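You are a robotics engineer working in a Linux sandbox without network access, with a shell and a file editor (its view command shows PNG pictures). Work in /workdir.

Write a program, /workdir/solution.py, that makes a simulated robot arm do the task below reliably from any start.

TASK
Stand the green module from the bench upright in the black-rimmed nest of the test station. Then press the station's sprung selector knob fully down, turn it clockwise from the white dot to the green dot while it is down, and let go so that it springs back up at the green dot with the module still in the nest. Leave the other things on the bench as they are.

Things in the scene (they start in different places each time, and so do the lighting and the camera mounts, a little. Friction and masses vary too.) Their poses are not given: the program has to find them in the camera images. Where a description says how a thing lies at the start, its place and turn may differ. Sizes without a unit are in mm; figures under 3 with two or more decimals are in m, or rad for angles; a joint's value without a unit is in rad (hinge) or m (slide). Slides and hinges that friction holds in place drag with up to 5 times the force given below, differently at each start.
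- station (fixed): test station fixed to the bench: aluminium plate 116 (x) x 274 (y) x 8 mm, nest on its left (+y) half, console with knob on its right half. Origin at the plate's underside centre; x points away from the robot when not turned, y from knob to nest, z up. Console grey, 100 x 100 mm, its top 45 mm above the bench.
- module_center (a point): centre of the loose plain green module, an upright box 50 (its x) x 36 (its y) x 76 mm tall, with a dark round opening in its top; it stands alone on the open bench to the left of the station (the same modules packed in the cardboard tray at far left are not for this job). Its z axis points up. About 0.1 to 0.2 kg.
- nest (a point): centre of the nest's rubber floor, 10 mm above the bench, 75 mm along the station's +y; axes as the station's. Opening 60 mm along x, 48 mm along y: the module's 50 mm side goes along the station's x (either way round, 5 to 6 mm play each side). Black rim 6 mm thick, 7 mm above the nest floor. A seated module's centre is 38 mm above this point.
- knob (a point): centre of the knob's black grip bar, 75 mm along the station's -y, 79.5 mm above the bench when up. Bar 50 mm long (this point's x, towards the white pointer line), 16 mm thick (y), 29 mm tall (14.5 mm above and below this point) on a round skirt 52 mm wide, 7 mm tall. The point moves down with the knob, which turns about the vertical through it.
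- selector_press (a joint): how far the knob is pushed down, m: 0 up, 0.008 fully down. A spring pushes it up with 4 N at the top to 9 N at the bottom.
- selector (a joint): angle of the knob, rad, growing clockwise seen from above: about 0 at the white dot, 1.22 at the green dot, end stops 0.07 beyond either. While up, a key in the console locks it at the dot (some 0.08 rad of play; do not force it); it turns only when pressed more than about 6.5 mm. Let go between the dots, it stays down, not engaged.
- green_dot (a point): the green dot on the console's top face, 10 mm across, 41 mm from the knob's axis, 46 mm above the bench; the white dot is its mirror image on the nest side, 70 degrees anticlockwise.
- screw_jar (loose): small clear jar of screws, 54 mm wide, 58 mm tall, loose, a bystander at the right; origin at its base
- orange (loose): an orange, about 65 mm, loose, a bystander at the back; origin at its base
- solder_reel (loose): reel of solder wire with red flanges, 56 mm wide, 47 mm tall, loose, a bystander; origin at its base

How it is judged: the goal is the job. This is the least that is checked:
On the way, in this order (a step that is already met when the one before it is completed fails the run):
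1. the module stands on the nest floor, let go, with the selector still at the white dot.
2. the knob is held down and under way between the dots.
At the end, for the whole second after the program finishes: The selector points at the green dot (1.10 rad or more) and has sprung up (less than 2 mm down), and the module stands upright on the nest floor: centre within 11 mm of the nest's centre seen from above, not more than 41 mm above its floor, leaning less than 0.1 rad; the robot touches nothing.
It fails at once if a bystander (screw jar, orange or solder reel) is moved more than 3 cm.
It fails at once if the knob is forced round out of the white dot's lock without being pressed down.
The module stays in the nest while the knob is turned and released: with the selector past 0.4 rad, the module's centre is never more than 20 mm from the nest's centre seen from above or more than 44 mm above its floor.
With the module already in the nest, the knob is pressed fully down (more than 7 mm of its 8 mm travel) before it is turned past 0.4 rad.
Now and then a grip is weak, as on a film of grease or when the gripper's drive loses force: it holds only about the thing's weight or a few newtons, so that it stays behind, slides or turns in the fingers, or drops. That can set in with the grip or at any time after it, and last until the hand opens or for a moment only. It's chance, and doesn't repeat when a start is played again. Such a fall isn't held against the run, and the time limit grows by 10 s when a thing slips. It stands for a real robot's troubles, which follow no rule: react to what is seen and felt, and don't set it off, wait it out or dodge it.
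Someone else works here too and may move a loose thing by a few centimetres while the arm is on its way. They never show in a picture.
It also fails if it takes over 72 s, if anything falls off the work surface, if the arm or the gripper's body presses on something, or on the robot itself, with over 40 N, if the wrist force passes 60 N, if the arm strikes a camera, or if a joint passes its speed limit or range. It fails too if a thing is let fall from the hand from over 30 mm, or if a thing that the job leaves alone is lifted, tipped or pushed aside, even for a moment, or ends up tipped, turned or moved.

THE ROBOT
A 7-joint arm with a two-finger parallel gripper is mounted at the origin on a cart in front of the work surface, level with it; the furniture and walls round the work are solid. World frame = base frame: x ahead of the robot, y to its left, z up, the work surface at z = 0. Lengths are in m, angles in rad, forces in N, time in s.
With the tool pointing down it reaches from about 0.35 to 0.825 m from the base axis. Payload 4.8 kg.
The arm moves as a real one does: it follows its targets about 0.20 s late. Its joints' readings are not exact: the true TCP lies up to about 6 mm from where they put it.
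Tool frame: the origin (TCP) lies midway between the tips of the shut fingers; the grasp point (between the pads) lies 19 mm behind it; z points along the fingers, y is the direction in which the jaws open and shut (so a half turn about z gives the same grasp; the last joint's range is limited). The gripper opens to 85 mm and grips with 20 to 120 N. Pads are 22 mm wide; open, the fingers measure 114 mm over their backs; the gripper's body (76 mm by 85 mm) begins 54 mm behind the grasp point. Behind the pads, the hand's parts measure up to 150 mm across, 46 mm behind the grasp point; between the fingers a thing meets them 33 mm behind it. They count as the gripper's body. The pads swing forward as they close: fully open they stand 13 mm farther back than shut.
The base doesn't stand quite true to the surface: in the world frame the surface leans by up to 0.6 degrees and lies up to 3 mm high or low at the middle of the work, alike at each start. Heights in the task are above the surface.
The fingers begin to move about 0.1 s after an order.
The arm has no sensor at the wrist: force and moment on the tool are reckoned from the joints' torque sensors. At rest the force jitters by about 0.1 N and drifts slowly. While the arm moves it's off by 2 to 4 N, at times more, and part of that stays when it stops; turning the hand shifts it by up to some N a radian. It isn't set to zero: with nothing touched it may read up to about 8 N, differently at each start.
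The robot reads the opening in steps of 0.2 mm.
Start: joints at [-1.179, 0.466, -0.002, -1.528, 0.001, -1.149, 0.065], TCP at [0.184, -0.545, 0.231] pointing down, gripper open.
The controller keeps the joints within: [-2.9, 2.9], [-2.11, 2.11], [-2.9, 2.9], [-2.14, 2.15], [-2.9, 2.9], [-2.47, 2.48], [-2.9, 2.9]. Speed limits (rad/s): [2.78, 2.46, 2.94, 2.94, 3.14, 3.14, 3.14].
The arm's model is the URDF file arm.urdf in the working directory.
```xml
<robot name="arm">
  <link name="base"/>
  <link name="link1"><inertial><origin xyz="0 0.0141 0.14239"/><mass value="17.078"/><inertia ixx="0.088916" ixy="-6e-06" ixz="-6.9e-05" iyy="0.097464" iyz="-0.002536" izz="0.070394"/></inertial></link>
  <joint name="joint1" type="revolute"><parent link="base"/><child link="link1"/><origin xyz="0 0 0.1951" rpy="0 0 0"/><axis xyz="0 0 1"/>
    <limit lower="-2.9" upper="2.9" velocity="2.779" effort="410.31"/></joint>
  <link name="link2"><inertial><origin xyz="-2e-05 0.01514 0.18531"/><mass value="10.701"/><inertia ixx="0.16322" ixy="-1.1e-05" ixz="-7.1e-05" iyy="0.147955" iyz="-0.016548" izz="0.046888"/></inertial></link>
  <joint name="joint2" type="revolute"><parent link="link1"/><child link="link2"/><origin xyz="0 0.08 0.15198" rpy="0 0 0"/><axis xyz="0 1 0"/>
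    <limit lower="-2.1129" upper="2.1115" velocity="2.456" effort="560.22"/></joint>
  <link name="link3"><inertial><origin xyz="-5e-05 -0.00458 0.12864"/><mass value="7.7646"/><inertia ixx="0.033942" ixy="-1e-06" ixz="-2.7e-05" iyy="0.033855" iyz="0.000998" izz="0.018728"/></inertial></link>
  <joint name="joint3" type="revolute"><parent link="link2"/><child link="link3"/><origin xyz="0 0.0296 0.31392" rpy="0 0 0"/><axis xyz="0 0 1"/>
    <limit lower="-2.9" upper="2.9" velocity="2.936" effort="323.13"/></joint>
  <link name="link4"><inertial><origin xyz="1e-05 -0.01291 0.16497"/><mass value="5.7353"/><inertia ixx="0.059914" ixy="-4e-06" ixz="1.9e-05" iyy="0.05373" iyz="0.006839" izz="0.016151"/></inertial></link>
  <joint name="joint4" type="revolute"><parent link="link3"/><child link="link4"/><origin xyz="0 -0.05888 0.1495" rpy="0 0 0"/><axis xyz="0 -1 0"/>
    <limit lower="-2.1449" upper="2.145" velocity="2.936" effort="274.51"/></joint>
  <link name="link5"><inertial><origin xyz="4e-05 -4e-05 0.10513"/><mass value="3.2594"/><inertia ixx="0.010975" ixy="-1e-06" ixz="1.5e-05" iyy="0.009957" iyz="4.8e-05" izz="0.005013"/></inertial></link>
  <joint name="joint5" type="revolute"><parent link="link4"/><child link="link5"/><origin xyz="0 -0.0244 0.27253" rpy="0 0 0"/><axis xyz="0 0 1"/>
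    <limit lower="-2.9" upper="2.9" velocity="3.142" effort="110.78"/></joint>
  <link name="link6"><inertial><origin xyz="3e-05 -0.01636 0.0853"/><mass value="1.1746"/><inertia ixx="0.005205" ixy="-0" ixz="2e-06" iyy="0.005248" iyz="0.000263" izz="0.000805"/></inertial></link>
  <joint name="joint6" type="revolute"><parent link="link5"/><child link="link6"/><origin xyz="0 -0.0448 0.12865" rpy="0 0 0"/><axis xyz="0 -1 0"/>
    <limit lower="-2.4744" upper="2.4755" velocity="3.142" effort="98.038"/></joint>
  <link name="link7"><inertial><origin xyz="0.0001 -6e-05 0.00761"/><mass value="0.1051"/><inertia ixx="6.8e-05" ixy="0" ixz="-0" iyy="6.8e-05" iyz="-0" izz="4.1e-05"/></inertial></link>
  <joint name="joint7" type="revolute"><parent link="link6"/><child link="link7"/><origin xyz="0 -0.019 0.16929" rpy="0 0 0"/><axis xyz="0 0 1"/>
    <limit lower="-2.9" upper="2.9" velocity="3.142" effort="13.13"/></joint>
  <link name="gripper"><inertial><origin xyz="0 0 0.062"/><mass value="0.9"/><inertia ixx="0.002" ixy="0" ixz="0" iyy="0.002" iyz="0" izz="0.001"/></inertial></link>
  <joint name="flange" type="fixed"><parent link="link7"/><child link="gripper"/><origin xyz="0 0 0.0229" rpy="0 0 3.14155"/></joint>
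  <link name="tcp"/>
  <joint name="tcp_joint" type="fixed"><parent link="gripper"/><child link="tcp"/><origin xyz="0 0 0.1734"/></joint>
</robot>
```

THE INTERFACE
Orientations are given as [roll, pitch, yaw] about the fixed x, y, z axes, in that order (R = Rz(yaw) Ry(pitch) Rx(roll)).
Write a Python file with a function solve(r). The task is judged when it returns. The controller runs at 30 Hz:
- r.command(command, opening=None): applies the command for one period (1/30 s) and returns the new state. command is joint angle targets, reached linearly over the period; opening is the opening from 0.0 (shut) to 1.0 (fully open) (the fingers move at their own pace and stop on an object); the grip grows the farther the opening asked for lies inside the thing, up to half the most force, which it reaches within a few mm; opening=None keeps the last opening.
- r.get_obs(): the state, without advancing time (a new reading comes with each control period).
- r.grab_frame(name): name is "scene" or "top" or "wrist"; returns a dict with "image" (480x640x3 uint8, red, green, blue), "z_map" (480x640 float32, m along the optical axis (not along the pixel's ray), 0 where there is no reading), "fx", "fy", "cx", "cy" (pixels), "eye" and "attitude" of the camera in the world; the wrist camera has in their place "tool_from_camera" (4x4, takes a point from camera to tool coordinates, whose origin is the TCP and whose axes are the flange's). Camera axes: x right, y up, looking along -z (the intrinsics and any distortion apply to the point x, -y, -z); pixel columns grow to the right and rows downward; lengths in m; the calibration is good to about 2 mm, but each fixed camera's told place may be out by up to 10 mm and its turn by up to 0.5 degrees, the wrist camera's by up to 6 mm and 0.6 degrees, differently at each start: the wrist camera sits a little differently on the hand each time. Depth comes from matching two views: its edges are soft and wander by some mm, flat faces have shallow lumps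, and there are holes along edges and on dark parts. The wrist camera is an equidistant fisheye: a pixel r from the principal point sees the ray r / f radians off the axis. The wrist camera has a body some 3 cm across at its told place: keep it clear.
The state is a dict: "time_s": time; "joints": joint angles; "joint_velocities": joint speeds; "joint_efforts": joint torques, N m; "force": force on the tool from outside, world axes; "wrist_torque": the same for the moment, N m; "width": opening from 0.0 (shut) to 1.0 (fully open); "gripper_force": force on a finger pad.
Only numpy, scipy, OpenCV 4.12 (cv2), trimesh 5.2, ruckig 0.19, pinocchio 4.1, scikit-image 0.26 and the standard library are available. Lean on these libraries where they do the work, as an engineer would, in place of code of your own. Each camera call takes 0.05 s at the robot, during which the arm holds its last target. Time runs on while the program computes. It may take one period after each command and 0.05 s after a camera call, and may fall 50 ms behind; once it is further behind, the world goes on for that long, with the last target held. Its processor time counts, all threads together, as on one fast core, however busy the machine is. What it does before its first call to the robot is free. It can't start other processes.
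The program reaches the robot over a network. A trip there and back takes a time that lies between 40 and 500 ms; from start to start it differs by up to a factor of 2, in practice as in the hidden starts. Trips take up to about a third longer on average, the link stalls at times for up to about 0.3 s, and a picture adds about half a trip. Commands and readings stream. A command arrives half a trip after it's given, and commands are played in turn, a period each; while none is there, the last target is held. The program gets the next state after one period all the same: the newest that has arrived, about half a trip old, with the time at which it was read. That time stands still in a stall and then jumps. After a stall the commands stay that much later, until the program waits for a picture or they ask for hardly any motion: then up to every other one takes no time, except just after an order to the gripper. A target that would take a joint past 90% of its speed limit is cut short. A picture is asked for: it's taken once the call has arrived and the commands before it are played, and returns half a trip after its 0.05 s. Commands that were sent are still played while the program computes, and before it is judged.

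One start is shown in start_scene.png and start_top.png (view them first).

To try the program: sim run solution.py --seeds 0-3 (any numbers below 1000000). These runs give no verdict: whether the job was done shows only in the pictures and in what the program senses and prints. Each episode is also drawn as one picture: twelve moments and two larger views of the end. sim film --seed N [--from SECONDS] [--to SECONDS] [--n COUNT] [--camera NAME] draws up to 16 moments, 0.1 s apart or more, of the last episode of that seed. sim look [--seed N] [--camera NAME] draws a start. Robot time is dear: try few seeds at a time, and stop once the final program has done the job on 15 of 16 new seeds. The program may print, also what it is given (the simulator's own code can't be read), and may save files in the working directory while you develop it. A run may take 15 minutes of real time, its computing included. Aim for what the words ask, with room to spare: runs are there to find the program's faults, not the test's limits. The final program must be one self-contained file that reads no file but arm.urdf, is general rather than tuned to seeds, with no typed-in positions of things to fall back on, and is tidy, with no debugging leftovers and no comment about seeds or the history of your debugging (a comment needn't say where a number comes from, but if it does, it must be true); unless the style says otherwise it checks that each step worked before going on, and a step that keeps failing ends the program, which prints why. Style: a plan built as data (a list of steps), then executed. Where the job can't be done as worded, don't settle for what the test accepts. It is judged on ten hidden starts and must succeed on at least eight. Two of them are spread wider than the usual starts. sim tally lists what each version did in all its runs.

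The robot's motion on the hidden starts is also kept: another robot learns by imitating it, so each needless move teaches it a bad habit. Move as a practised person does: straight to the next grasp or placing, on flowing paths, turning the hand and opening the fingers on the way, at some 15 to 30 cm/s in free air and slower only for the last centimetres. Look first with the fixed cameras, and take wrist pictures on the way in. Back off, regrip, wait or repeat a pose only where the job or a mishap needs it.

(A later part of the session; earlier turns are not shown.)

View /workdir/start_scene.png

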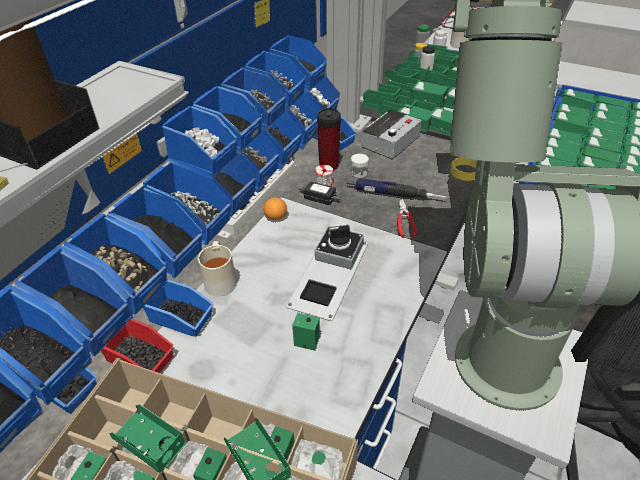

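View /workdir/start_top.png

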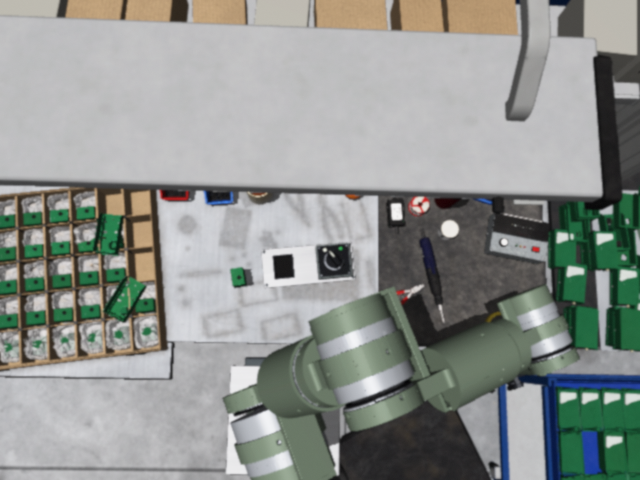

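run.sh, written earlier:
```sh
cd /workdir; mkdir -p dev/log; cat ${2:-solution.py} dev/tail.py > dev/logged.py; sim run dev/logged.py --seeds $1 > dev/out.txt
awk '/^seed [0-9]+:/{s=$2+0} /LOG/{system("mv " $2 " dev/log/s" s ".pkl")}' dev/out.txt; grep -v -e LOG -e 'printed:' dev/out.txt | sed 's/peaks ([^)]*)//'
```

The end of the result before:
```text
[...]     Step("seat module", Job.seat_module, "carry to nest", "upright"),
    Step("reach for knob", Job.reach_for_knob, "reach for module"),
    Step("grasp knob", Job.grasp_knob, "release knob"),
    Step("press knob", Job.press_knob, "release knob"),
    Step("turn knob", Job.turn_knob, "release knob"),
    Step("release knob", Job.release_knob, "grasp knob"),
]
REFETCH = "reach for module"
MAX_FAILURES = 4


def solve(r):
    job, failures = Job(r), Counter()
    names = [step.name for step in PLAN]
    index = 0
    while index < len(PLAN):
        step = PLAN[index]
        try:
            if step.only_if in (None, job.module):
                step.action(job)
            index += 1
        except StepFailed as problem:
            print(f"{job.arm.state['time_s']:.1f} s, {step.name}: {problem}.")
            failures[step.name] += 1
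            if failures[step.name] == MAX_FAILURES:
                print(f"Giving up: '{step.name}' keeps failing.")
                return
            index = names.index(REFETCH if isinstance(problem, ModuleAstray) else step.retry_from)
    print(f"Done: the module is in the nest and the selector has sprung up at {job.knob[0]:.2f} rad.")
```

```bash
cd /workdir; PYTHONPATH=dev python - <<'E'
from ed import *
between("    def inverse(","    def command(",'''    def inverse(self, pose):
        """Joints for a pose; where one is at its limit, the hand leans a little to make up for it."""
        goal, joints = hand_frame(pose), self.joints.copy()
        limits = self.model.upperPositionLimit - 0.02
        weights = np.repeat([1.0, 0.01], 3)
        free = np.arange(7) != 2            # joint 3 stays put, which keeps the elbow up
        for _ in range(8):
            tool = self.forward(joints)
            error = np.r_[goal[:3, 3] - tool[:3, 3], pin.log3(goal[:3, :3] @ tool[:3, :3].T)]
            jacobian = pin.computeFrameJacobian(self.model, self.data, joints, self.tcp,
                                                pin.LOCAL_WORLD_ALIGNED)
            joints[free] += np.linalg.lstsq(weights[:, None] * jacobian[:, free], weights * error)[0]
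            free &= abs(joints) < limits
            joints = np.clip(joints, -limits, limits)
        require(np.linalg.norm(weights * error) < 0.0012, "the path leaves the arm's reach")
        return joints

''')
rep('''    MOVING_JOINTS = [0, 1, 3, 4, 5, 6]      # joint 3 stays put, which keeps the elbow up

''','')
rep('''False if `stop` cut the move short."""''','''if `stop` cuts the move short, ease off upwards and return False."""''')
rep('''            if stop():
''','''            if stop():
                eased = at_height(pose, self.tool[2, 3] + 0.005)
                for back in np.linspace(pose, eased, 4)[1:]:
                    self.command(back)
''')
rep('''        if arm.width < self.grasp.width + 0.004:
            arm.release(self.grasp.width, self.grasp.width + FINGER_ROOM)''','''        if arm.width < self.grasp.width + 0.7 * FINGER_ROOM:
            arm.release(arm.width, self.grasp.width + FINGER_ROOM)''')
rep('''target[2] + doubt + 0.003, "the module did''','''target[2] + doubt + 0.003,
                "the module did''')
rep('''        tips = self.place + height / 2 * UP + self.top_end * off_centre * np.array([np.cos(yaw), np.sin(yaw), 0])
''','''        tips = apply(transform(self.place, yaw * UP), [self.top_end * off_centre, 0, height / 2])
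''')
rep('''        self.grasp = self.grasp._replace(pose=hand_pose([*self.arm.tool[:2, 3], 0.06], self.arm.pose[3]))''','''        """Make the next look for the module start above where the hand is now."""
        tips = [*self.arm.tool[:2, 3], NEST[2] + MODULE[2] - GRASP_DEPTH]
        self.grasp = self.grasp._replace(pose=hand_pose(tips, self.arm.pose[3]))''')
save()
E
python - <<'E'
from solution import *
import time
class R:
    q=np.array([-1.179,.466,-.002,-1.528,.001,-1.149,.065]);t=0;v=0
    def get_obs(s): return dict(joints=s.q,time_s=s.t)
    def command(s,q,o=None): s.v=max(s.v,abs(q-s.q).max()*30);s.q=q;s.t+=DT;return s.get_obs()
for x in(.45,.42,.40,.385):
    r=R();a=Arm(r);t=time.process_time();a.move([(hand_pose([.45,-.2,.15],0),.28),(hand_pose([x,0,.125],.6),.28),(hand_pose([x,0,.055],.6),.1),(hand_pose([x,0,.055],-.6),.1),(hand_pose([.5,0,.1],0),.2),(hand_pose([x,0,.055],-.6),.1)])
    print(x,a.tool[:3,3].round(4),a.tool[:3,2].round(3),r.q[3].round(3),round(r.v,2),(time.process_time()-t)/r.t/30)
E
cat > dev/k.py <<'E'

_turn = Job.turn_knob
def turn(self):
    n = self.n = getattr(self, 'n', 0) + 1
    a = self.arm
    if n == 1:
        a.move([(a.pose - [0, 0, 0, .55, 0], NEAR)], turn_rate=.9); a.settle(.003); raise StepFailed("test: abandoned midway")
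    print('knob seen', self.knob)
    a.command(a.pose, .023); _turn(self); print('width', a.width)
PLAN[:] = [s._replace(action=turn) if s.name == "turn knob" else s for s in PLAN]
E
cat solution.py dev/k.py > dev/d.py; bash dev/run.sh 19 dev/d.py
(cat solution.py dev/drop.py; echo DROP=0.035) > dev/d.py; bash dev/run.sh 20-21 dev/d.py
(cat solution.py dev/drop.py; echo DROP=0.002) > dev/d.py; bash dev/run.sh 22 dev/d.py; python dev/pics.py 20 21 22
```

View /workdir/dev/a.png

```text
0.45 [0.45  0.    0.055] [-0. -0. -1.] -2.042 1.5 0.00021632019254658362
0.42 [ 0.42  -0.     0.055] [-0. -0. -1.] -2.123 1.5 0.00020767529411764627
0.4 [ 0.4   -0.     0.055] [-0.048  0.014 -0.999] -2.125 1.5 0.00021231153072625704
0.385 [ 0.385 -0.     0.055] [-0.086  0.023 -0.996] -2.125 1.5 0.00021151186486486628
seed 19: ran (33.77 s, 0.16 s of it while the program computed)
  : {'wrist_N': 26.36, 'joint_speed': 0.34}
    18.7 s, turn knob: test: abandoned midway.
    20.3 s, release knob: the knob has not sprung up at the green dot.
    knob seen (np.float64(0.5165306763520304), np.float64(0.005470502429173477))
    width 0.019229508196721312
    26.7 s, release knob: the knob has not sprung up at the green dot.
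    knob seen (np.float64(1.0724548494005242), np.float64(0.005396195856966039))
    width 0.018727868852459018
    Done: the module is in the nest and the selector has sprung up at 1.11 rad.
seed 19 drawn, picture: /workdir/pics/film_40_19.png
1 run
seed 20: ran (52.1 s, 0.22 s of it while the program computed)
  : {'wrist_N': 27.22, 'joint_speed': 0.52}; upsets: ['module was moved 26 mm at 2.7 s']
    8.2 s, carry to nest: the module slipped out of the fingers.
    Done: the module is in the nest and the selector has sprung up at 1.23 rad.
seed 21: stopped at 12.31 s: the force at the wrist passed 60 N (12.31 s, 0.16 s of it while the program computed)
  : {'wrist_N': 78.24, 'joint_speed': 0.42}
    8.6 s, carry to nest: the module slipped out of the fingers.
seed 20 drawn, picture: /workdir/pics/film_42_20.png
seed 21 drawn, picture: /workdir/pics/film_42_21.png
2 run
seed 22: ran (28.34 s, 0.11 s of it while the program computed)
  : {'wrist_N': 28.44, 'joint_speed': 0.44}
    9.1 s, carry to nest: the module slipped out of the fingers.
    Done: the module is in the nest and the selector has sprung up at 1.20 rad.
seed 22 drawn, picture: /workdir/pics/film_43_22.png
1 run
```

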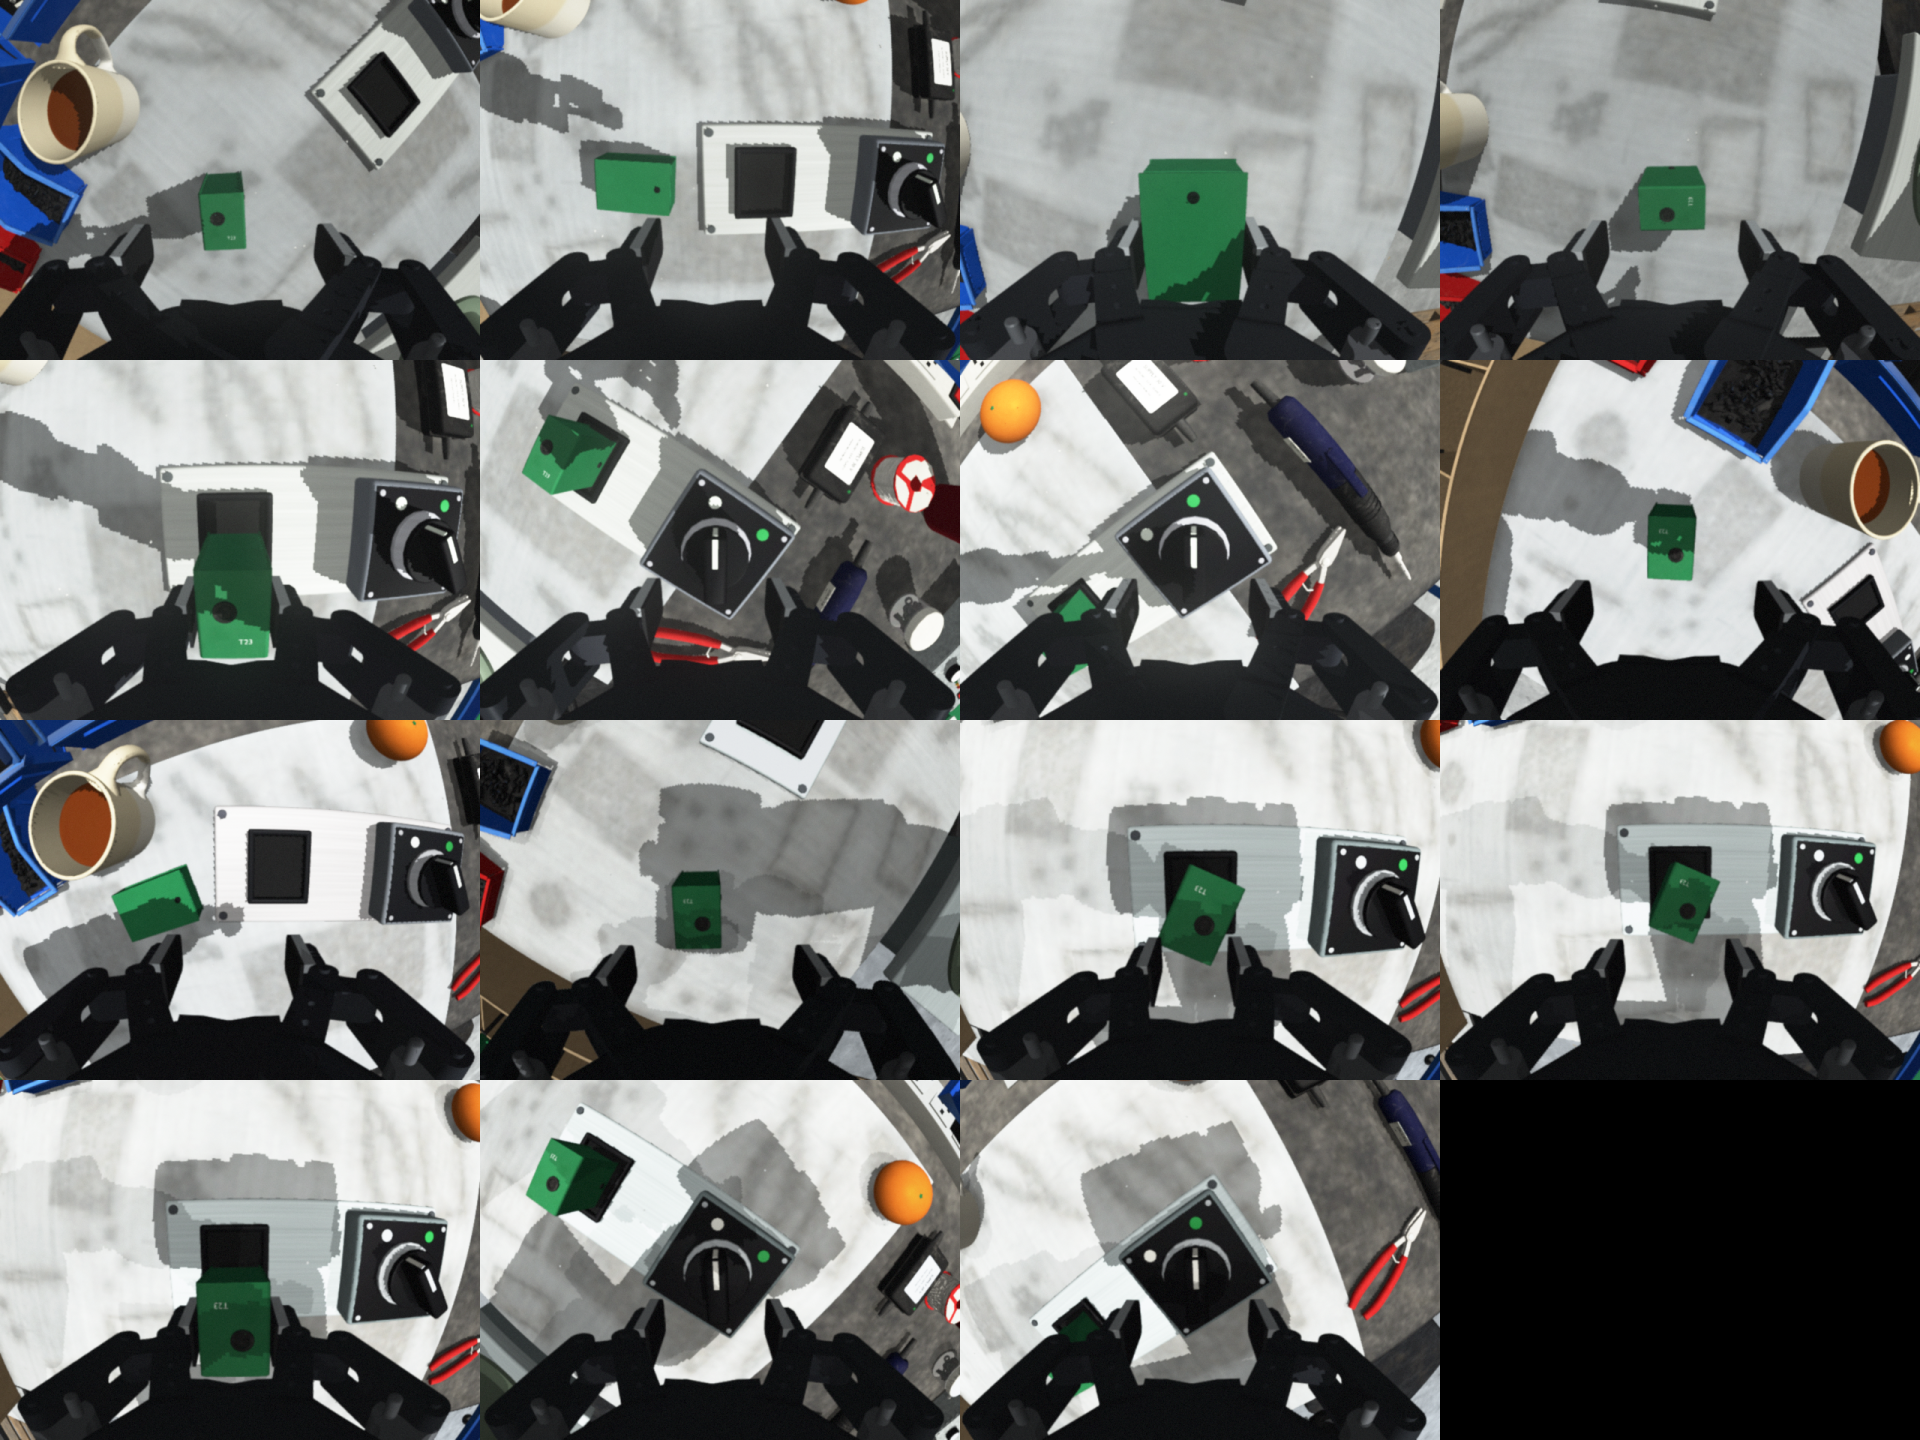

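```bash
cd /workdir; python dev/trace.py 21 11.7 13 3; PYTHONPATH=dev python - <<'E'
from ed import *
between("        distance = np.linalg.norm(view.points[:, :2] - top[:2, 3]","        ahead = yaw_of(self.station)\n        tips","        obstacles = obstacles_round(view, top)\n")
rep("def shows_opening(",'''def obstacles_round(view, top):
    """Cloud points near the module, without the module, the hand above it and their soft edges."""
    distance = np.linalg.norm(view.points[:, :2] - top[:2, 3], axis=1)
    ignored = view.green.copy()
    ignored[view.pixels] |= view.points[:, 2] > max(top[2, 3], MODULE[2]) + 0.04
    ignored = grow(ignored, 9 if view.fisheye else 4)[view.pixels]
    return view.points[(distance > 0.025) & (distance < 0.13) & ~ignored]


def shows_opening(''')
rep("self.choose_fallen_grasp(top, width)","self.choose_fallen_grasp(view, top, width)")
between("    def choose_fallen_grasp(","    def open_spot(",'''    def choose_fallen_grasp(self, view, top, width):
        """Across its middle, or as near to the middle as there is room for the hand."""
        width, height = MODULE[:2] if width > MODULE[:2].mean() else MODULE[1::-1]
        sideways = bearing(top[:3, 3]) - np.pi / 4
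        yaw = sideways + wrap(yaw_of(top) - sideways, np.pi)
        obstacles = obstacles_round(view, top)
        for shift, depth in product(sorted(span(0.03, 0.01), key=abs), (height / 2 + 0.003, 0.013)):
            pose = hand_pose(apply(top, [shift, 0, -depth]), yaw)
            if hand_clearance(pose, width + FINGER_ROOM, obstacles) > 0.002:
                self.grasp = Grasp(pose, width, height)
                return
        raise StepFailed("there is no room for the hand round the fallen module")

''')
rep('''        self.put_down(0.002)
''','''        centred = np.linalg.norm(face[:2, 3] - spot[:2]) < 0.014
        self.put_down(0.002)
        require(centred, "the module is held too near one end to stand it up", ModuleAstray)
''')
between("    def turn_knob(","    def release_knob(",'''    def turn_knob(self):
        arm = self.arm
        bottom, gripped, lag = arm.pose[:3], arm.width, 0.0
        for _ in range(3):
            green = hand_pose(bottom, self.knob_pose(2 * DOT_ANGLE + 0.01 + lag, 0)[3])
            for pose in arm.path([(green, NEAR)], turn_rate=0.9):
                load = arm.force - self.free_force
                require(np.hypot(*load[:2]) < 35, "the knob binds")
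                give = np.clip((load[2] - PRESS_FORCE) * 4e-5, -0.0005, 0.0008)
                arm.command(at_height(pose, bottom[2] + give))
            arm.settle(0.003)
            # In a weak grip the bar prises the jaws apart and lags behind the hand.
            allowed_for, lag = lag, np.arctan((arm.width - gripped) / PAD_WIDTH)
            if lag < allowed_for + 0.03:
                return
            require(lag < 0.4, "the knob slipped in the fingers")
        raise StepFailed("the knob keeps slipping in the fingers")

''')
rep("MAX_OPENING = 0.085\n","MAX_OPENING = 0.085\nPAD_WIDTH = 0.022\n")
rep("2 * DOT_ANGLE - 0.12","2 * DOT_ANGLE - 0.08")
rep('''        arm.release(BAR_THICKNESS, 0.06)        # wider''','''        arm.release(BAR_THICKNESS, 0.06)        # wider''')
rep('''    def release(self, width, opening):
''','''    def release(self, width, opening):
        self.command(self.pose, opening)
''')
save()
E
cat > dev/k.py <<'E'

_turn = Job.turn_knob
def turn(self):
    a = self.arm
    a.command(a.pose, .021); _turn(self); print('width', a.width)
PLAN[:] = [s._replace(action=turn) if s.name == "turn knob" else s for s in PLAN]
E
python - <<'E'
import pickle
from solution import *
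P=pickle.load(open('dev/log/s21.pkl','rb'))['pic'];W=[p for p in P if p[0]=='wrist']
class R:
    def get_obs(s): return W[-1][2]
j=Job(R());v=View(W[-1][1],j.arm.tool@calibrate_wrist(W[0][1]));top,s=measure_module(v,j.arm.pose,.13);print(top[:3,3],s)
o=obstacles_round(v,top)
for sh in span(.03,.01): print(round(sh,2),[round(hand_clearance(hand_pose(apply(top,[sh,0,-d]),yaw_of(top)),.07,o),4) for d in(.021,.013)])
E
cat solution.py dev/k.py > dev/d.py; bash dev/run.sh 19 dev/d.py
(cat solution.py dev/drop.py; echo DROP=0.035) > dev/d.py; cp dev/log/s21.pkl dev/s21_old.pkl; bash dev/run.sh 21 dev/d.py
```

```text
11.79 [ 60.0 -85.3] [578.6  56.4  84.8 -67.4] F [ 0.3 -0.7  0.5] Mz -0.09 op 70.0 w 70.1 g 0.0
11.89 [ 53.0 -86.0] [578.1  62.8  77.5 -73.7] F [-2.3 -0.0  0.5] Mz 0.41 op 70.0 w 70.1 g 0.0
11.98 [ 46.0 -86.1] [578.8  68.3  71.3 -78.8] F [-1.9 -1.5 -0.9] Mz 0.18 op 70.0 w 70.1 g 0.0
12.09 [ 39.0 -86.1] [580.2  73.1  64.1 -82.9] F [-1.1  1.2  0.8] Mz 0.27 op 70.0 w 70.1 g 0.0
12.19 [ 32.0 -86.1] [581.0  75.3  57.3 -84.9] F [-0.9  2.8 -0.1] Mz 0.36 op 70.0 w 70.1 g 0.0
[0.58677887 0.07733272 0.03752324] [0.07271384 0.04841962]
-0.03 [np.float64(-0.0175), np.float64(-0.0172)]
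-0.02 [np.float64(-0.0206), np.float64(-0.0206)]
-0.01 [np.float64(-0.0226), np.float64(-0.0225)]
0.0 [np.float64(-0.0229), np.float64(-0.0227)]
0.01 [np.float64(-0.0232), np.float64(-0.0231)]
0.02 [np.float64(-0.0232), np.float64(-0.0231)]
0.03 [np.float64(-0.0228), np.float64(-0.0227)]
seed 19: ran (23.29 s, 0.12 s of it while the program computed)
  : {'wrist_N': 25.16, 'joint_speed': 0.34}
    width 0.021068852459016393
    Done: the module is in the nest and the selector has sprung up at 1.24 rad.
seed 19 drawn, picture: /workdir/pics/film_44_19.png
1 run
seed 21: ran (16.29 s, 0.17 s of it while the program computed)
  : {'wrist_N': 16.69, 'joint_speed': 0.52}
    8.6 s, carry to nest: the module slipped out of the fingers.
    10.5 s, reach for module: there is no room for the hand round the fallen module.
    12.8 s, reach for module: there is no room for the hand round the fallen module.
    13.8 s, reach for module: there is no room for the hand round the fallen module.
    14.9 s, reach for module: there is no room for the hand round the fallen module.
    Giving up: 'reach for module' keeps failing.
seed 21 drawn, picture: /workdir/pics/film_45_21.png
1 run
```

```bash
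cd /workdir; PYTHONPATH=dev python - <<'E'
from ed import *
between("    def choose_fallen_grasp(","    def open_spot(",'''    def choose_fallen_grasp(self, view, top, width):
        """Across it, as near to its middle as there is room for the hand, or else end to end."""
        width, height = MODULE[:2] if width > MODULE[:2].mean() else MODULE[1::-1]
        sideways = bearing(top[:3, 3]) - np.pi / 4
        across, endwise = (sideways + wrap(yaw_of(top) + turn - sideways, np.pi) for turn in (0, np.pi / 2))
        grasps = [Grasp(hand_pose(apply(top, [shift, 0, -depth]), across), width, height)
                  for shift in sorted(span(0.03, 0.01), key=abs) for depth in (height / 2 + 0.003, 0.013)]
        grasps.append(Grasp(hand_pose(apply(top, -0.022 * UP), endwise), MODULE[2], height))
        obstacles = obstacles_round(view, top)
        grasps = [grasp for grasp in grasps if hand_clearance(grasp.pose, grasp.opening, obstacles) > 0.002]
        require(grasps, "there is no room for the hand round the fallen module")
        self.grasp = grasps[0]

''')
between("Grasp = namedtuple","\n\nclass Job",'''
class Grasp(namedtuple("Grasp", "pose width height")):
    """A hand pose, with the module's size across the jaws and upwards."""

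    @property
    def opening(self):
        return min(self.width + FINGER_ROOM, MAX_OPENING)
''')
rep("grasp.pose, grasp.width + FINGER_ROOM","grasp.pose, grasp.opening")
rep('''self.grasp.width + 0.7 * FINGER_ROOM:
            arm.release(arm.width, self.grasp.width + FINGER_ROOM)''','''self.grasp.opening - 0.006:
            arm.release(arm.width, self.grasp.opening)''')
rep("arm.move(legs, width + FINGER_ROOM,","arm.move(legs, self.grasp.opening,")
rep("self.grasp.width, self.grasp.width + FINGER_ROOM)","self.grasp.width, self.grasp.opening)")
rep("centred = np.linalg.norm","centred = width < MODULE[2] and np.linalg.norm")
rep("the module is held too near one end to stand it up","the module must be gripped across its middle to stand it up")
rep("        legs = [(raised(pose, GRASP_DEPTH + 0.022), NEAR), (pose, 0.7 * NEAR)]","        legs = [(at_height(pose, max(pose[2] + GRASP_DEPTH, MODULE[2]) + 0.022), NEAR), (pose, 0.7 * NEAR)]")
save()
E
(cat solution.py dev/drop.py; echo DROP=0.035) > dev/d.py; bash dev/run.sh 21 dev/d.py; python dev/pics.py 21
```

View /workdir/dev/a.png

```text
seed 21: ran (31.48 s, 0.12 s of it while the program computed)
  : {'wrist_N': 15.72, 'joint_speed': 0.24}
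    8.6 s, carry to nest: the module slipped out of the fingers.
    14.1 s, grasp fallen module: the fingers have no firm hold of the module.
    19.4 s, grasp fallen module: the fingers have no firm hold of the module.
    24.7 s, grasp fallen module: the fingers have no firm hold of the module.
    30.0 s, grasp fallen module: the fingers have no firm hold of the module.
    Giving up: 'grasp fallen module' keeps failing.
seed 21 drawn, picture: /workdir/pics/film_46_21.png
1 run
```

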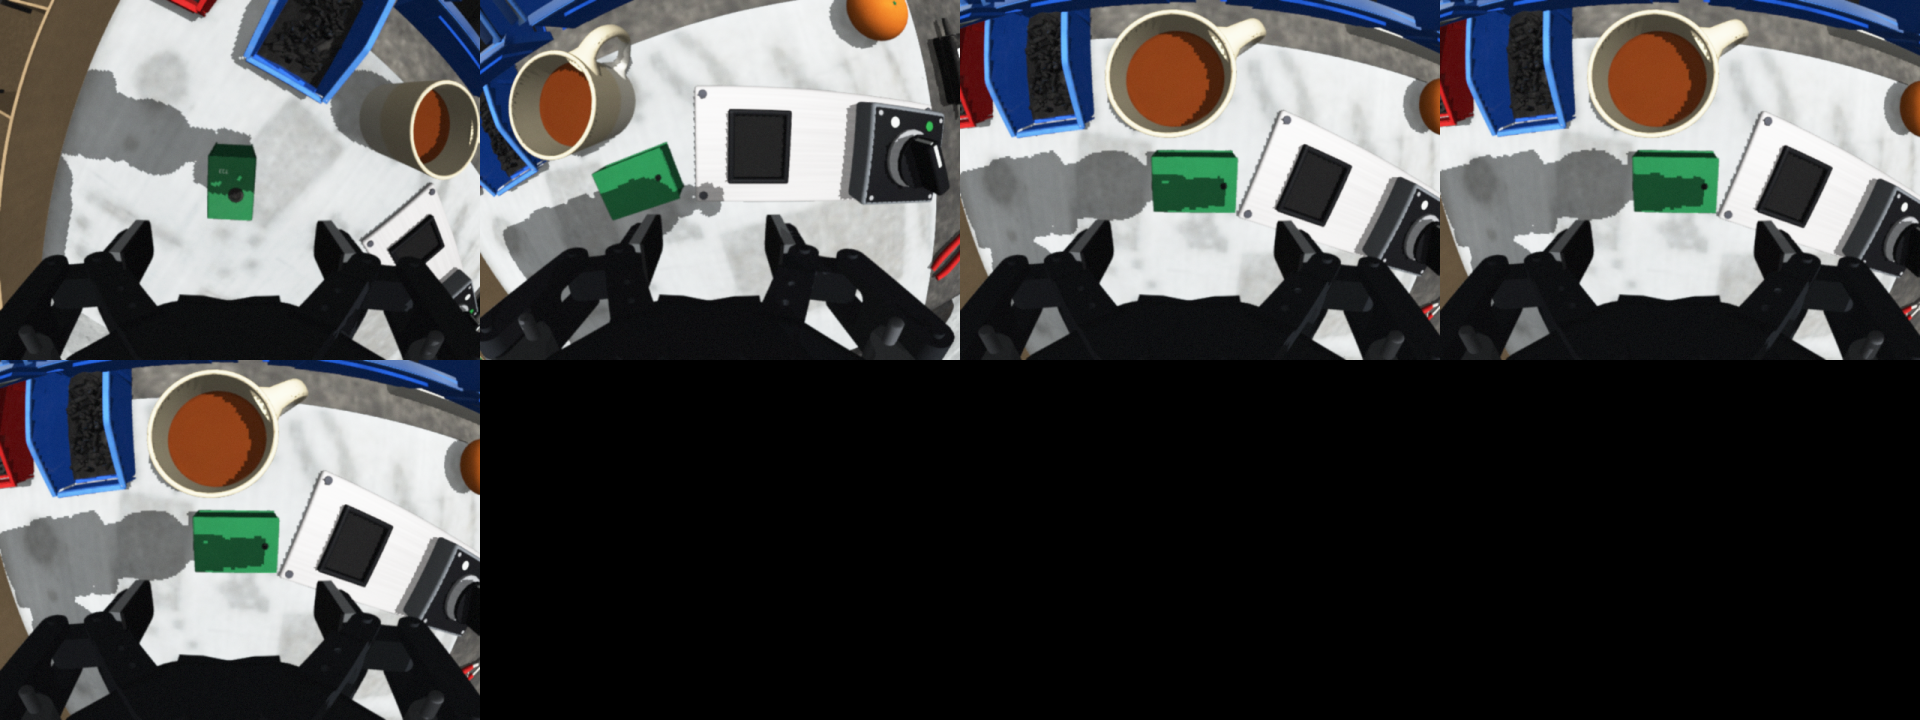

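```bash
cd /workdir; python dev/trace.py 21 13.2 14.2 5; python - <<'E'
import pickle,glob,numpy as np
for fn in sorted(glob.glob('dev/log/s*')):
    L=pickle.load(open(fn,'rb'))['cmd'];o=[]
    for w in(.0351,.0491,.0151):
        i=next((i for i,c in enumerate(L) if c[1] and abs(c[1]*.085-w)<1e-5),None)
        if i: g=np.array([c[2]['gripper_force'] for c in L[i:i+60]]);o.append((w,int(np.argmax(g>10)),round(float(g[25]),1),round(float(g[-1]),1)))
    print(fn,o)
E
PYTHONPATH=dev python - <<'E'
from ed import *
rep('''        return self.wait(lambda: -0.003 < self.width - width < 0.005 and self.pad_force > 6, 0.8)
''','''        return any(self.wait(lambda: self.width < width + 0.005 and self.pad_force > 10, 0.6, width - squeeze)
                   for squeeze in np.arange(SQUEEZE, 0.003, 0.0005))
''')
save()
E
(cat solution.py dev/drop.py; echo DROP=0.035) > dev/d.py; bash dev/run.sh 21 dev/d.py
```

```text
13.29 [ 15.7   3.6] [ 588.0   77.1   15.6    3.6] F [-2.9  0.8  0.2] Mz 0.15 op 75.1 w 84.9 g 0.0
13.46 [ 15.7   3.6] [ 588.2   77.2   15.6    3.6] F [-2.8  1.0 -0.1] Mz 0.10 op 75.1 w 76.2 g 0.0
13.62 [ 15.7   3.6] [ 588.2   77.2   15.6    3.6] F [-2.6  0.9  0.1] Mz 0.11 op 75.1 w 75.1 g 0.0
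13.79 [ 15.7   3.6] [ 588.2   77.2   15.6    3.6] F [-2.7  0.9  0.0] Mz 0.13 op 75.1 w 75.1 g 0.0
13.96 [ 15.7   3.6] [ 588.2   77.2   15.6    3.6] F [-2.7  0.9  0.0] Mz 0.13 op 75.1 w 75.1 g 0.0
14.12 [ 15.7   3.6] [ 588.2   77.2   15.6    3.6] F [-2.6  0.8 -0.0] Mz 0.13 op 85.0 w 75.1 g 0.0
dev/log/s0.pkl []
dev/log/s1.pkl [(0.0351, 9, 20.3, 20.3), (0.0151, 9, 23.0, 23.7)]
dev/log/s10.pkl [(0.0351, 9, 20.3, 20.1), (0.0151, 9, 22.9, 23.5)]
dev/log/s104.pkl [(0.0351, 8, 22.4, 18.9), (0.0151, 8, 24.2, 24.7)]
dev/log/s11.pkl [(0.0351, 8, 20.6, 20.6), (0.0151, 8, 23.1, 23.7)]
dev/log/s12.pkl [(0.0351, 8, 21.1, 21.1), (0.0151, 7, 27.7, 28.2)]
dev/log/s13.pkl [(0.0351, 7, 19.7, 19.7), (0.0151, 6, 28.0, 28.3)]
dev/log/s14.pkl [(0.0351, 7, 20.2, 20.1), (0.0151, 7, 22.9, 23.5)]
dev/log/s15.pkl [(0.0491, 7, 18.7, 18.7), (0.0151, 7, 23.2, 23.7)]
dev/log/s16.pkl [(0.0351, 7, 20.7, 20.6), (0.0151, 6, 28.6, 29.0)]
dev/log/s17.pkl [(0.0351, 7, 20.1, 20.0), (0.0491, 8, 17.0, 17.0), (0.0151, 7, 25.6, 26.0)]
dev/log/s18.pkl [(0.0351, 7, 21.2, 21.3), (0.0151, 7, 23.0, 23.6)]
dev/log/s19.pkl [(0.0351, 6, 20.0, 20.0), (0.0151, 6, 23.9, 24.4)]
dev/log/s2.pkl [(0.0351, 6, 20.2, 20.2), (0.0151, 6, 22.8, 23.4)]
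dev/log/s20.pkl [(0.0351, 8, 21.8, 21.8), (0.0491, 9, 17.0, 17.1), (0.0151, 8, 24.0, 24.5)]
dev/log/s21.pkl [(0.0351, 8, 21.4, 21.4)]
dev/log/s22.pkl [(0.0351, 8, 20.1, 20.1), (0.0151, 7, 28.2, 28.7)]
dev/log/s3.pkl [(0.0351, 7, 19.9, 20.2), (0.0151, 7, 24.4, 25.0)]
dev/log/s4.pkl [(0.0351, 9, 19.7, 19.9), (0.0151, 9, 23.8, 24.4)]
dev/log/s5.pkl [(0.0351, 7, 20.6, 20.6), (0.0151, 7, 28.6, 29.0)]
dev/log/s6.pkl [(0.0351, 8, 20.7, 20.7), (0.0151, 8, 23.7, 24.4)]
dev/log/s7.pkl [(0.0351, 7, 20.4, 20.4), (0.0151, 6, 26.0, 27.9)]
dev/log/s8.pkl [(0.0351, 9, 22.5, 22.6), (0.0151, 8, 27.3, 27.8)]
dev/log/s9.pkl [(0.0351, 8, 21.4, 21.5), (0.0151, 8, 22.8, 23.5)]
seed 21: ran (64.56 s, 0.22 s of it while the program computed)
  : {'wrist_N': 25.75, 'joint_speed': 0.48}
    8.6 s, carry to nest: the module slipped out of the fingers.
    21.2 s, lay it on open bench: the module must be gripped across its middle to stand it up.
    Done: the module is in the nest and the selector has sprung up at 1.25 rad.
seed 21 drawn, picture: /workdir/pics/film_47_21.png
1 run
```

```bash
cd /workdir; grep -n -i -E 'dbg|seed|pickle' solution.py; md5sum solution.py; sim run solution.py --seeds 200-207 | grep -v printed: | sed 's/peaks ([^)]*)//'
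```

```text
24d26341b15d2bb5b23e0e611846b0b0  solution.py
seed 200: ran (24.32 s, 0.19 s of it while the program computed)
  : {'wrist_N': 33.31, 'joint_speed': 0.35}
    Done: the module is in the nest and the selector has sprung up at 1.21 rad.
seed 201: ran (23.83 s, 0.19 s of it while the program computed)
  : {'wrist_N': 26.57, 'joint_speed': 0.33}
    Done: the module is in the nest and the selector has sprung up at 1.24 rad.
seed 202: ran (24.67 s, 0.17 s of it while the program computed)
  : {'wrist_N': 28.21, 'joint_speed': 0.33}
    Done: the module is in the nest and the selector has sprung up at 1.21 rad.
seed 203: ran (23.06 s, 0.17 s of it while the program computed)
  : {'wrist_N': 28.62, 'joint_speed': 0.35}; upsets: ['module was moved 23 mm at 3.7 s']
    Done: the module is in the nest and the selector has sprung up at 1.23 rad.
seed 204: ran (21.36 s, 0.18 s of it while the program computed)
  : {'wrist_N': 22.89, 'joint_speed': 0.33}
    Done: the module is in the nest and the selector has sprung up at 1.23 rad.
seed 205: ran (25.42 s, 0.17 s of it while the program computed)
  : {'wrist_N': 27.35, 'joint_speed': 0.33}; upsets: ['module was moved 21 mm at 3.8 s']
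    Done: the module is in the nest and the selector has sprung up at 1.22 rad.
seed 206: ran (22.44 s, 0.17 s of it while the program computed)
  : {'wrist_N': 23.27, 'joint_speed': 0.52}; upsets: ['module was moved 22 mm at 3.2 s']
    Done: the module is in the nest and the selector has sprung up at 1.22 rad.
seed 207: ran (23.24 s, 0.22 s of it while the program computed)
  : {'wrist_N': 25.29, 'joint_speed': 0.34}; upsets: ['module was moved 16 mm at 2.9 s']
    Done: the module is in the nest and the selector has sprung up at 1.23 rad.
seed 200 drawn, picture: /workdir/pics/film_55_200.png
seed 201 drawn, picture: /workdir/pics/film_55_201.png
seed 202 drawn, picture: /workdir/pics/film_55_202.png
seed 203 drawn, picture: /workdir/pics/film_55_203.png
seed 204 drawn, picture: /workdir/pics/film_55_204.png
seed 205 drawn, picture: /workdir/pics/film_55_205.png
seed 206 drawn, picture: /workdir/pics/film_55_206.png
seed 207 drawn, picture: /workdir/pics/film_55_207.png
8 run
```

```bash
cd /workdir; sim run solution.py --seeds 208-215 | grep -v -e printed: -e drawn | sed 's/peaks ([^)]*)//'; sim tally | tail -10; python - <<'E'
import glob,cv2,numpy as np
T=[]
for s in range(200,216):
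    i=cv2.imread(glob.glob('pics/film_*_%d.png'%s)[0]);t=np.hstack([cv2.resize(i[520:620,110:210],(240,240),interpolation=cv2.INTER_CUBIC),i[790:1030,150:390]]);cv2.putText(t,str(s),(4,20),0,.6,(0,0,255),2);T.append(t)
cv2.imwrite('dev/a.png',np.vstack([np.hstack(T[i:i+4]) for i in range(0,16,4)]))
E
```

View /workdir/dev/a.png

```text
seed 208: ran (22.08 s, 0.19 s of it while the program computed)
  : {'wrist_N': 23.83, 'joint_speed': 0.34}
    Done: the module is in the nest and the selector has sprung up at 1.21 rad.
seed 209: ran (22.8 s, 0.19 s of it while the program computed)
  : {'wrist_N': 31.2, 'joint_speed': 0.34}
    Done: the module is in the nest and the selector has sprung up at 1.23 rad.
seed 210: ran (23.74 s, 0.17 s of it while the program computed)
  : {'wrist_N': 27.24, 'joint_speed': 0.34}; upsets: ['module was moved 23 mm at 3.6 s']
    Done: the module is in the nest and the selector has sprung up at 1.27 rad.
seed 211: ran (23.71 s, 0.2 s of it while the program computed)
  : {'wrist_N': 28.84, 'joint_speed': 0.52}; upsets: ['module was moved 22 mm at 3.4 s']
    Done: the module is in the nest and the selector has sprung up at 1.21 rad.
seed 212: ran (22.07 s, 0.12 s of it while the program computed)
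  : {'wrist_N': 25.79, 'joint_speed': 0.56}
    Done: the module is in the nest and the selector has sprung up at 1.22 rad.
seed 213: ran (23.94 s, 0.18 s of it while the program computed)
  : {'wrist_N': 25.59, 'joint_speed': 0.34}
    Done: the module is in the nest and the selector has sprung up at 1.20 rad.
seed 214: ran (23.78 s, 0.17 s of it while the program computed)
  : {'wrist_N': 25.01, 'joint_speed': 0.33}; upsets: ['module was moved 24 mm at 3.4 s']
    Done: the module is in the nest and the selector has sprung up at 1.22 rad.
seed 215: ran (25.01 s, 0.17 s of it while the program computed)
  : {'wrist_N': 32.19, 'joint_speed': 0.32}; upsets: ['module was moved 25 mm at 3.3 s']
    Done: the module is in the nest and the selector has sprung up at 1.24 rad.
8 run
version 8, solution.py: 8 runs, on seeds 100-107; peak wrist force 34 N, highest fall 0 mm, largest shift of a thing to be left alone 0 mm
version 9, dev/logged.py: 1 runs, on seeds 104; peak wrist force 31 N, highest fall 0 mm, largest shift of a thing to be left alone 0 mm
version 10, dev/logged.py: 1 runs, on seeds 19; peak wrist force 26 N, highest fall 0 mm, largest shift of a thing to be left alone 0 mm
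version 11, dev/logged.py: 2 runs, on seeds 20-21; peak wrist force 78 N, highest fall 21 mm, largest shift of a thing to be left alone 0 mm
version 12, dev/logged.py: 1 runs, on seeds 22; peak wrist force 28 N, highest fall 20 mm, largest shift of a thing to be left alone 0 mm
version 13, dev/logged.py: 1 runs, on seeds 19; peak wrist force 25 N, highest fall 0 mm, largest shift of a thing to be left alone 0 mm
version 14, dev/logged.py: 1 runs, on seeds 21; peak wrist force 17 N, highest fall 18 mm, largest shift of a thing to be left alone 0 mm
version 15, dev/logged.py: 1 runs, on seeds 21; peak wrist force 16 N, highest fall 10 mm, largest shift of a thing to be left alone 0 mm
version 16, dev/logged.py: 1 runs, on seeds 21; peak wrist force 26 N, highest fall 16 mm, largest shift of a thing to be left alone 0 mm
version 17, solution.py as it stands: 16 runs, on seeds 200-215; peak wrist force 33 N, highest fall 0 mm, largest shift of a thing to be left alone 0 mm
```

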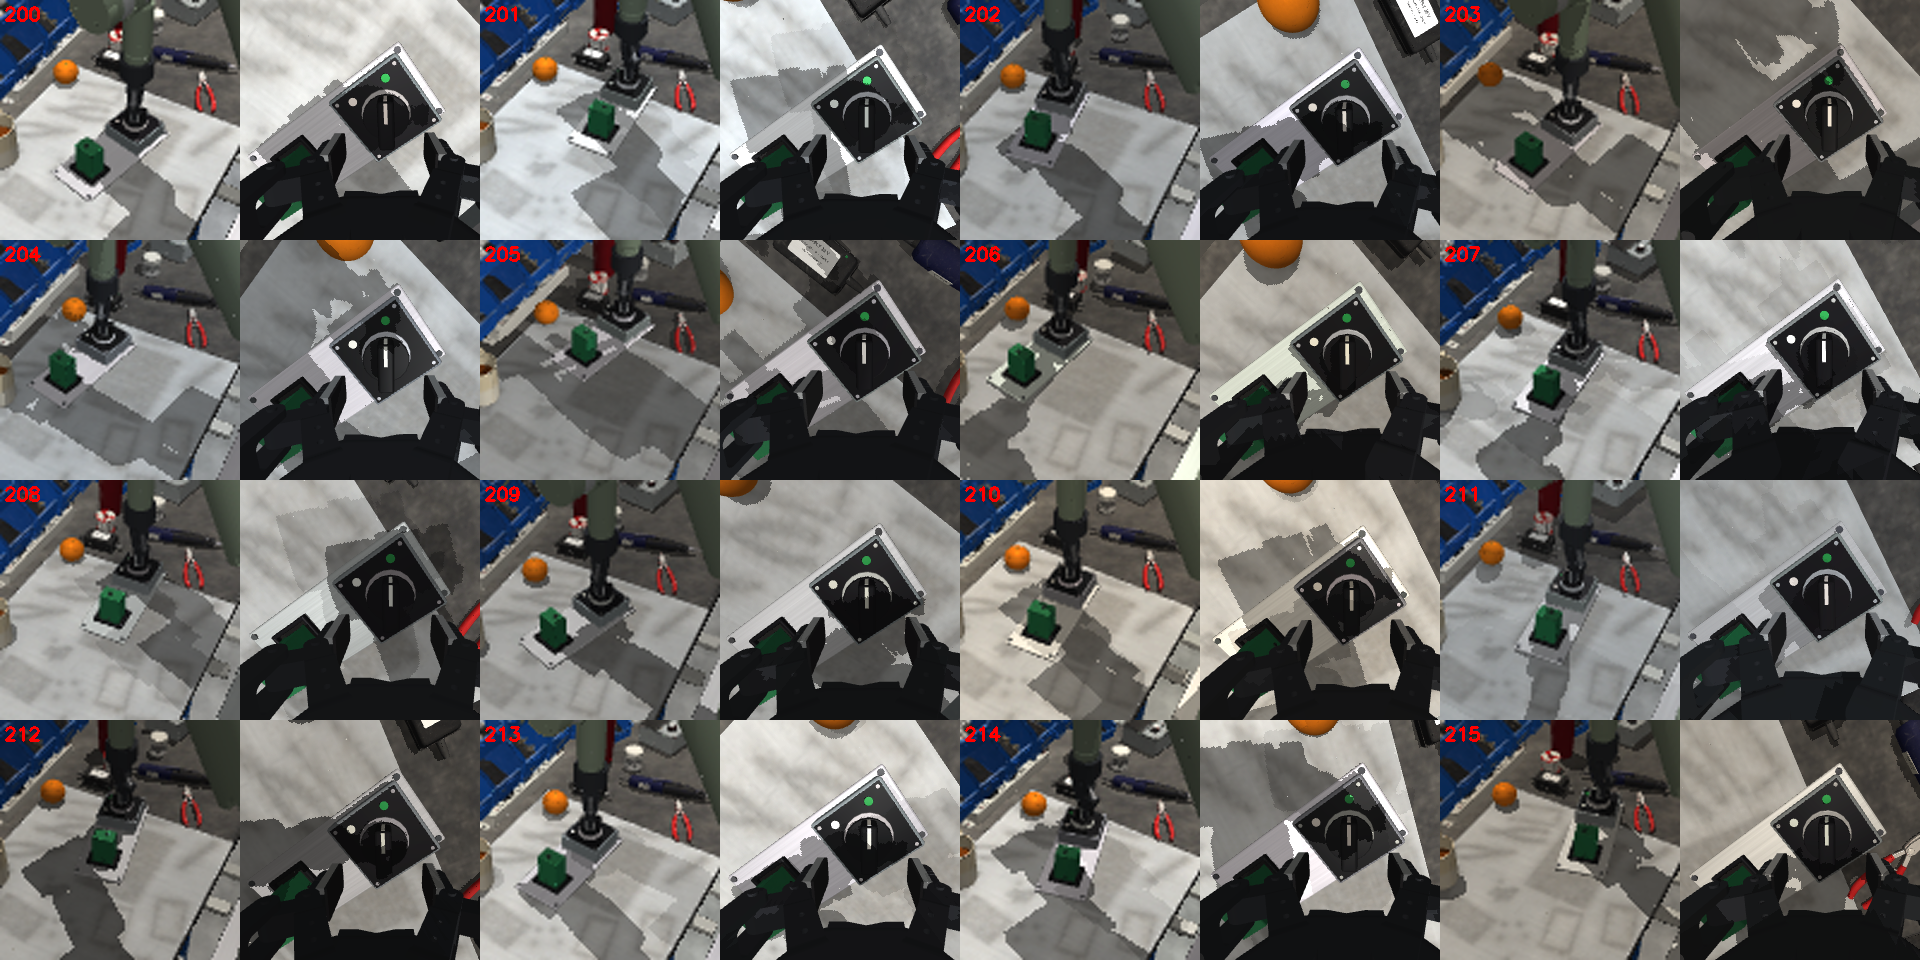

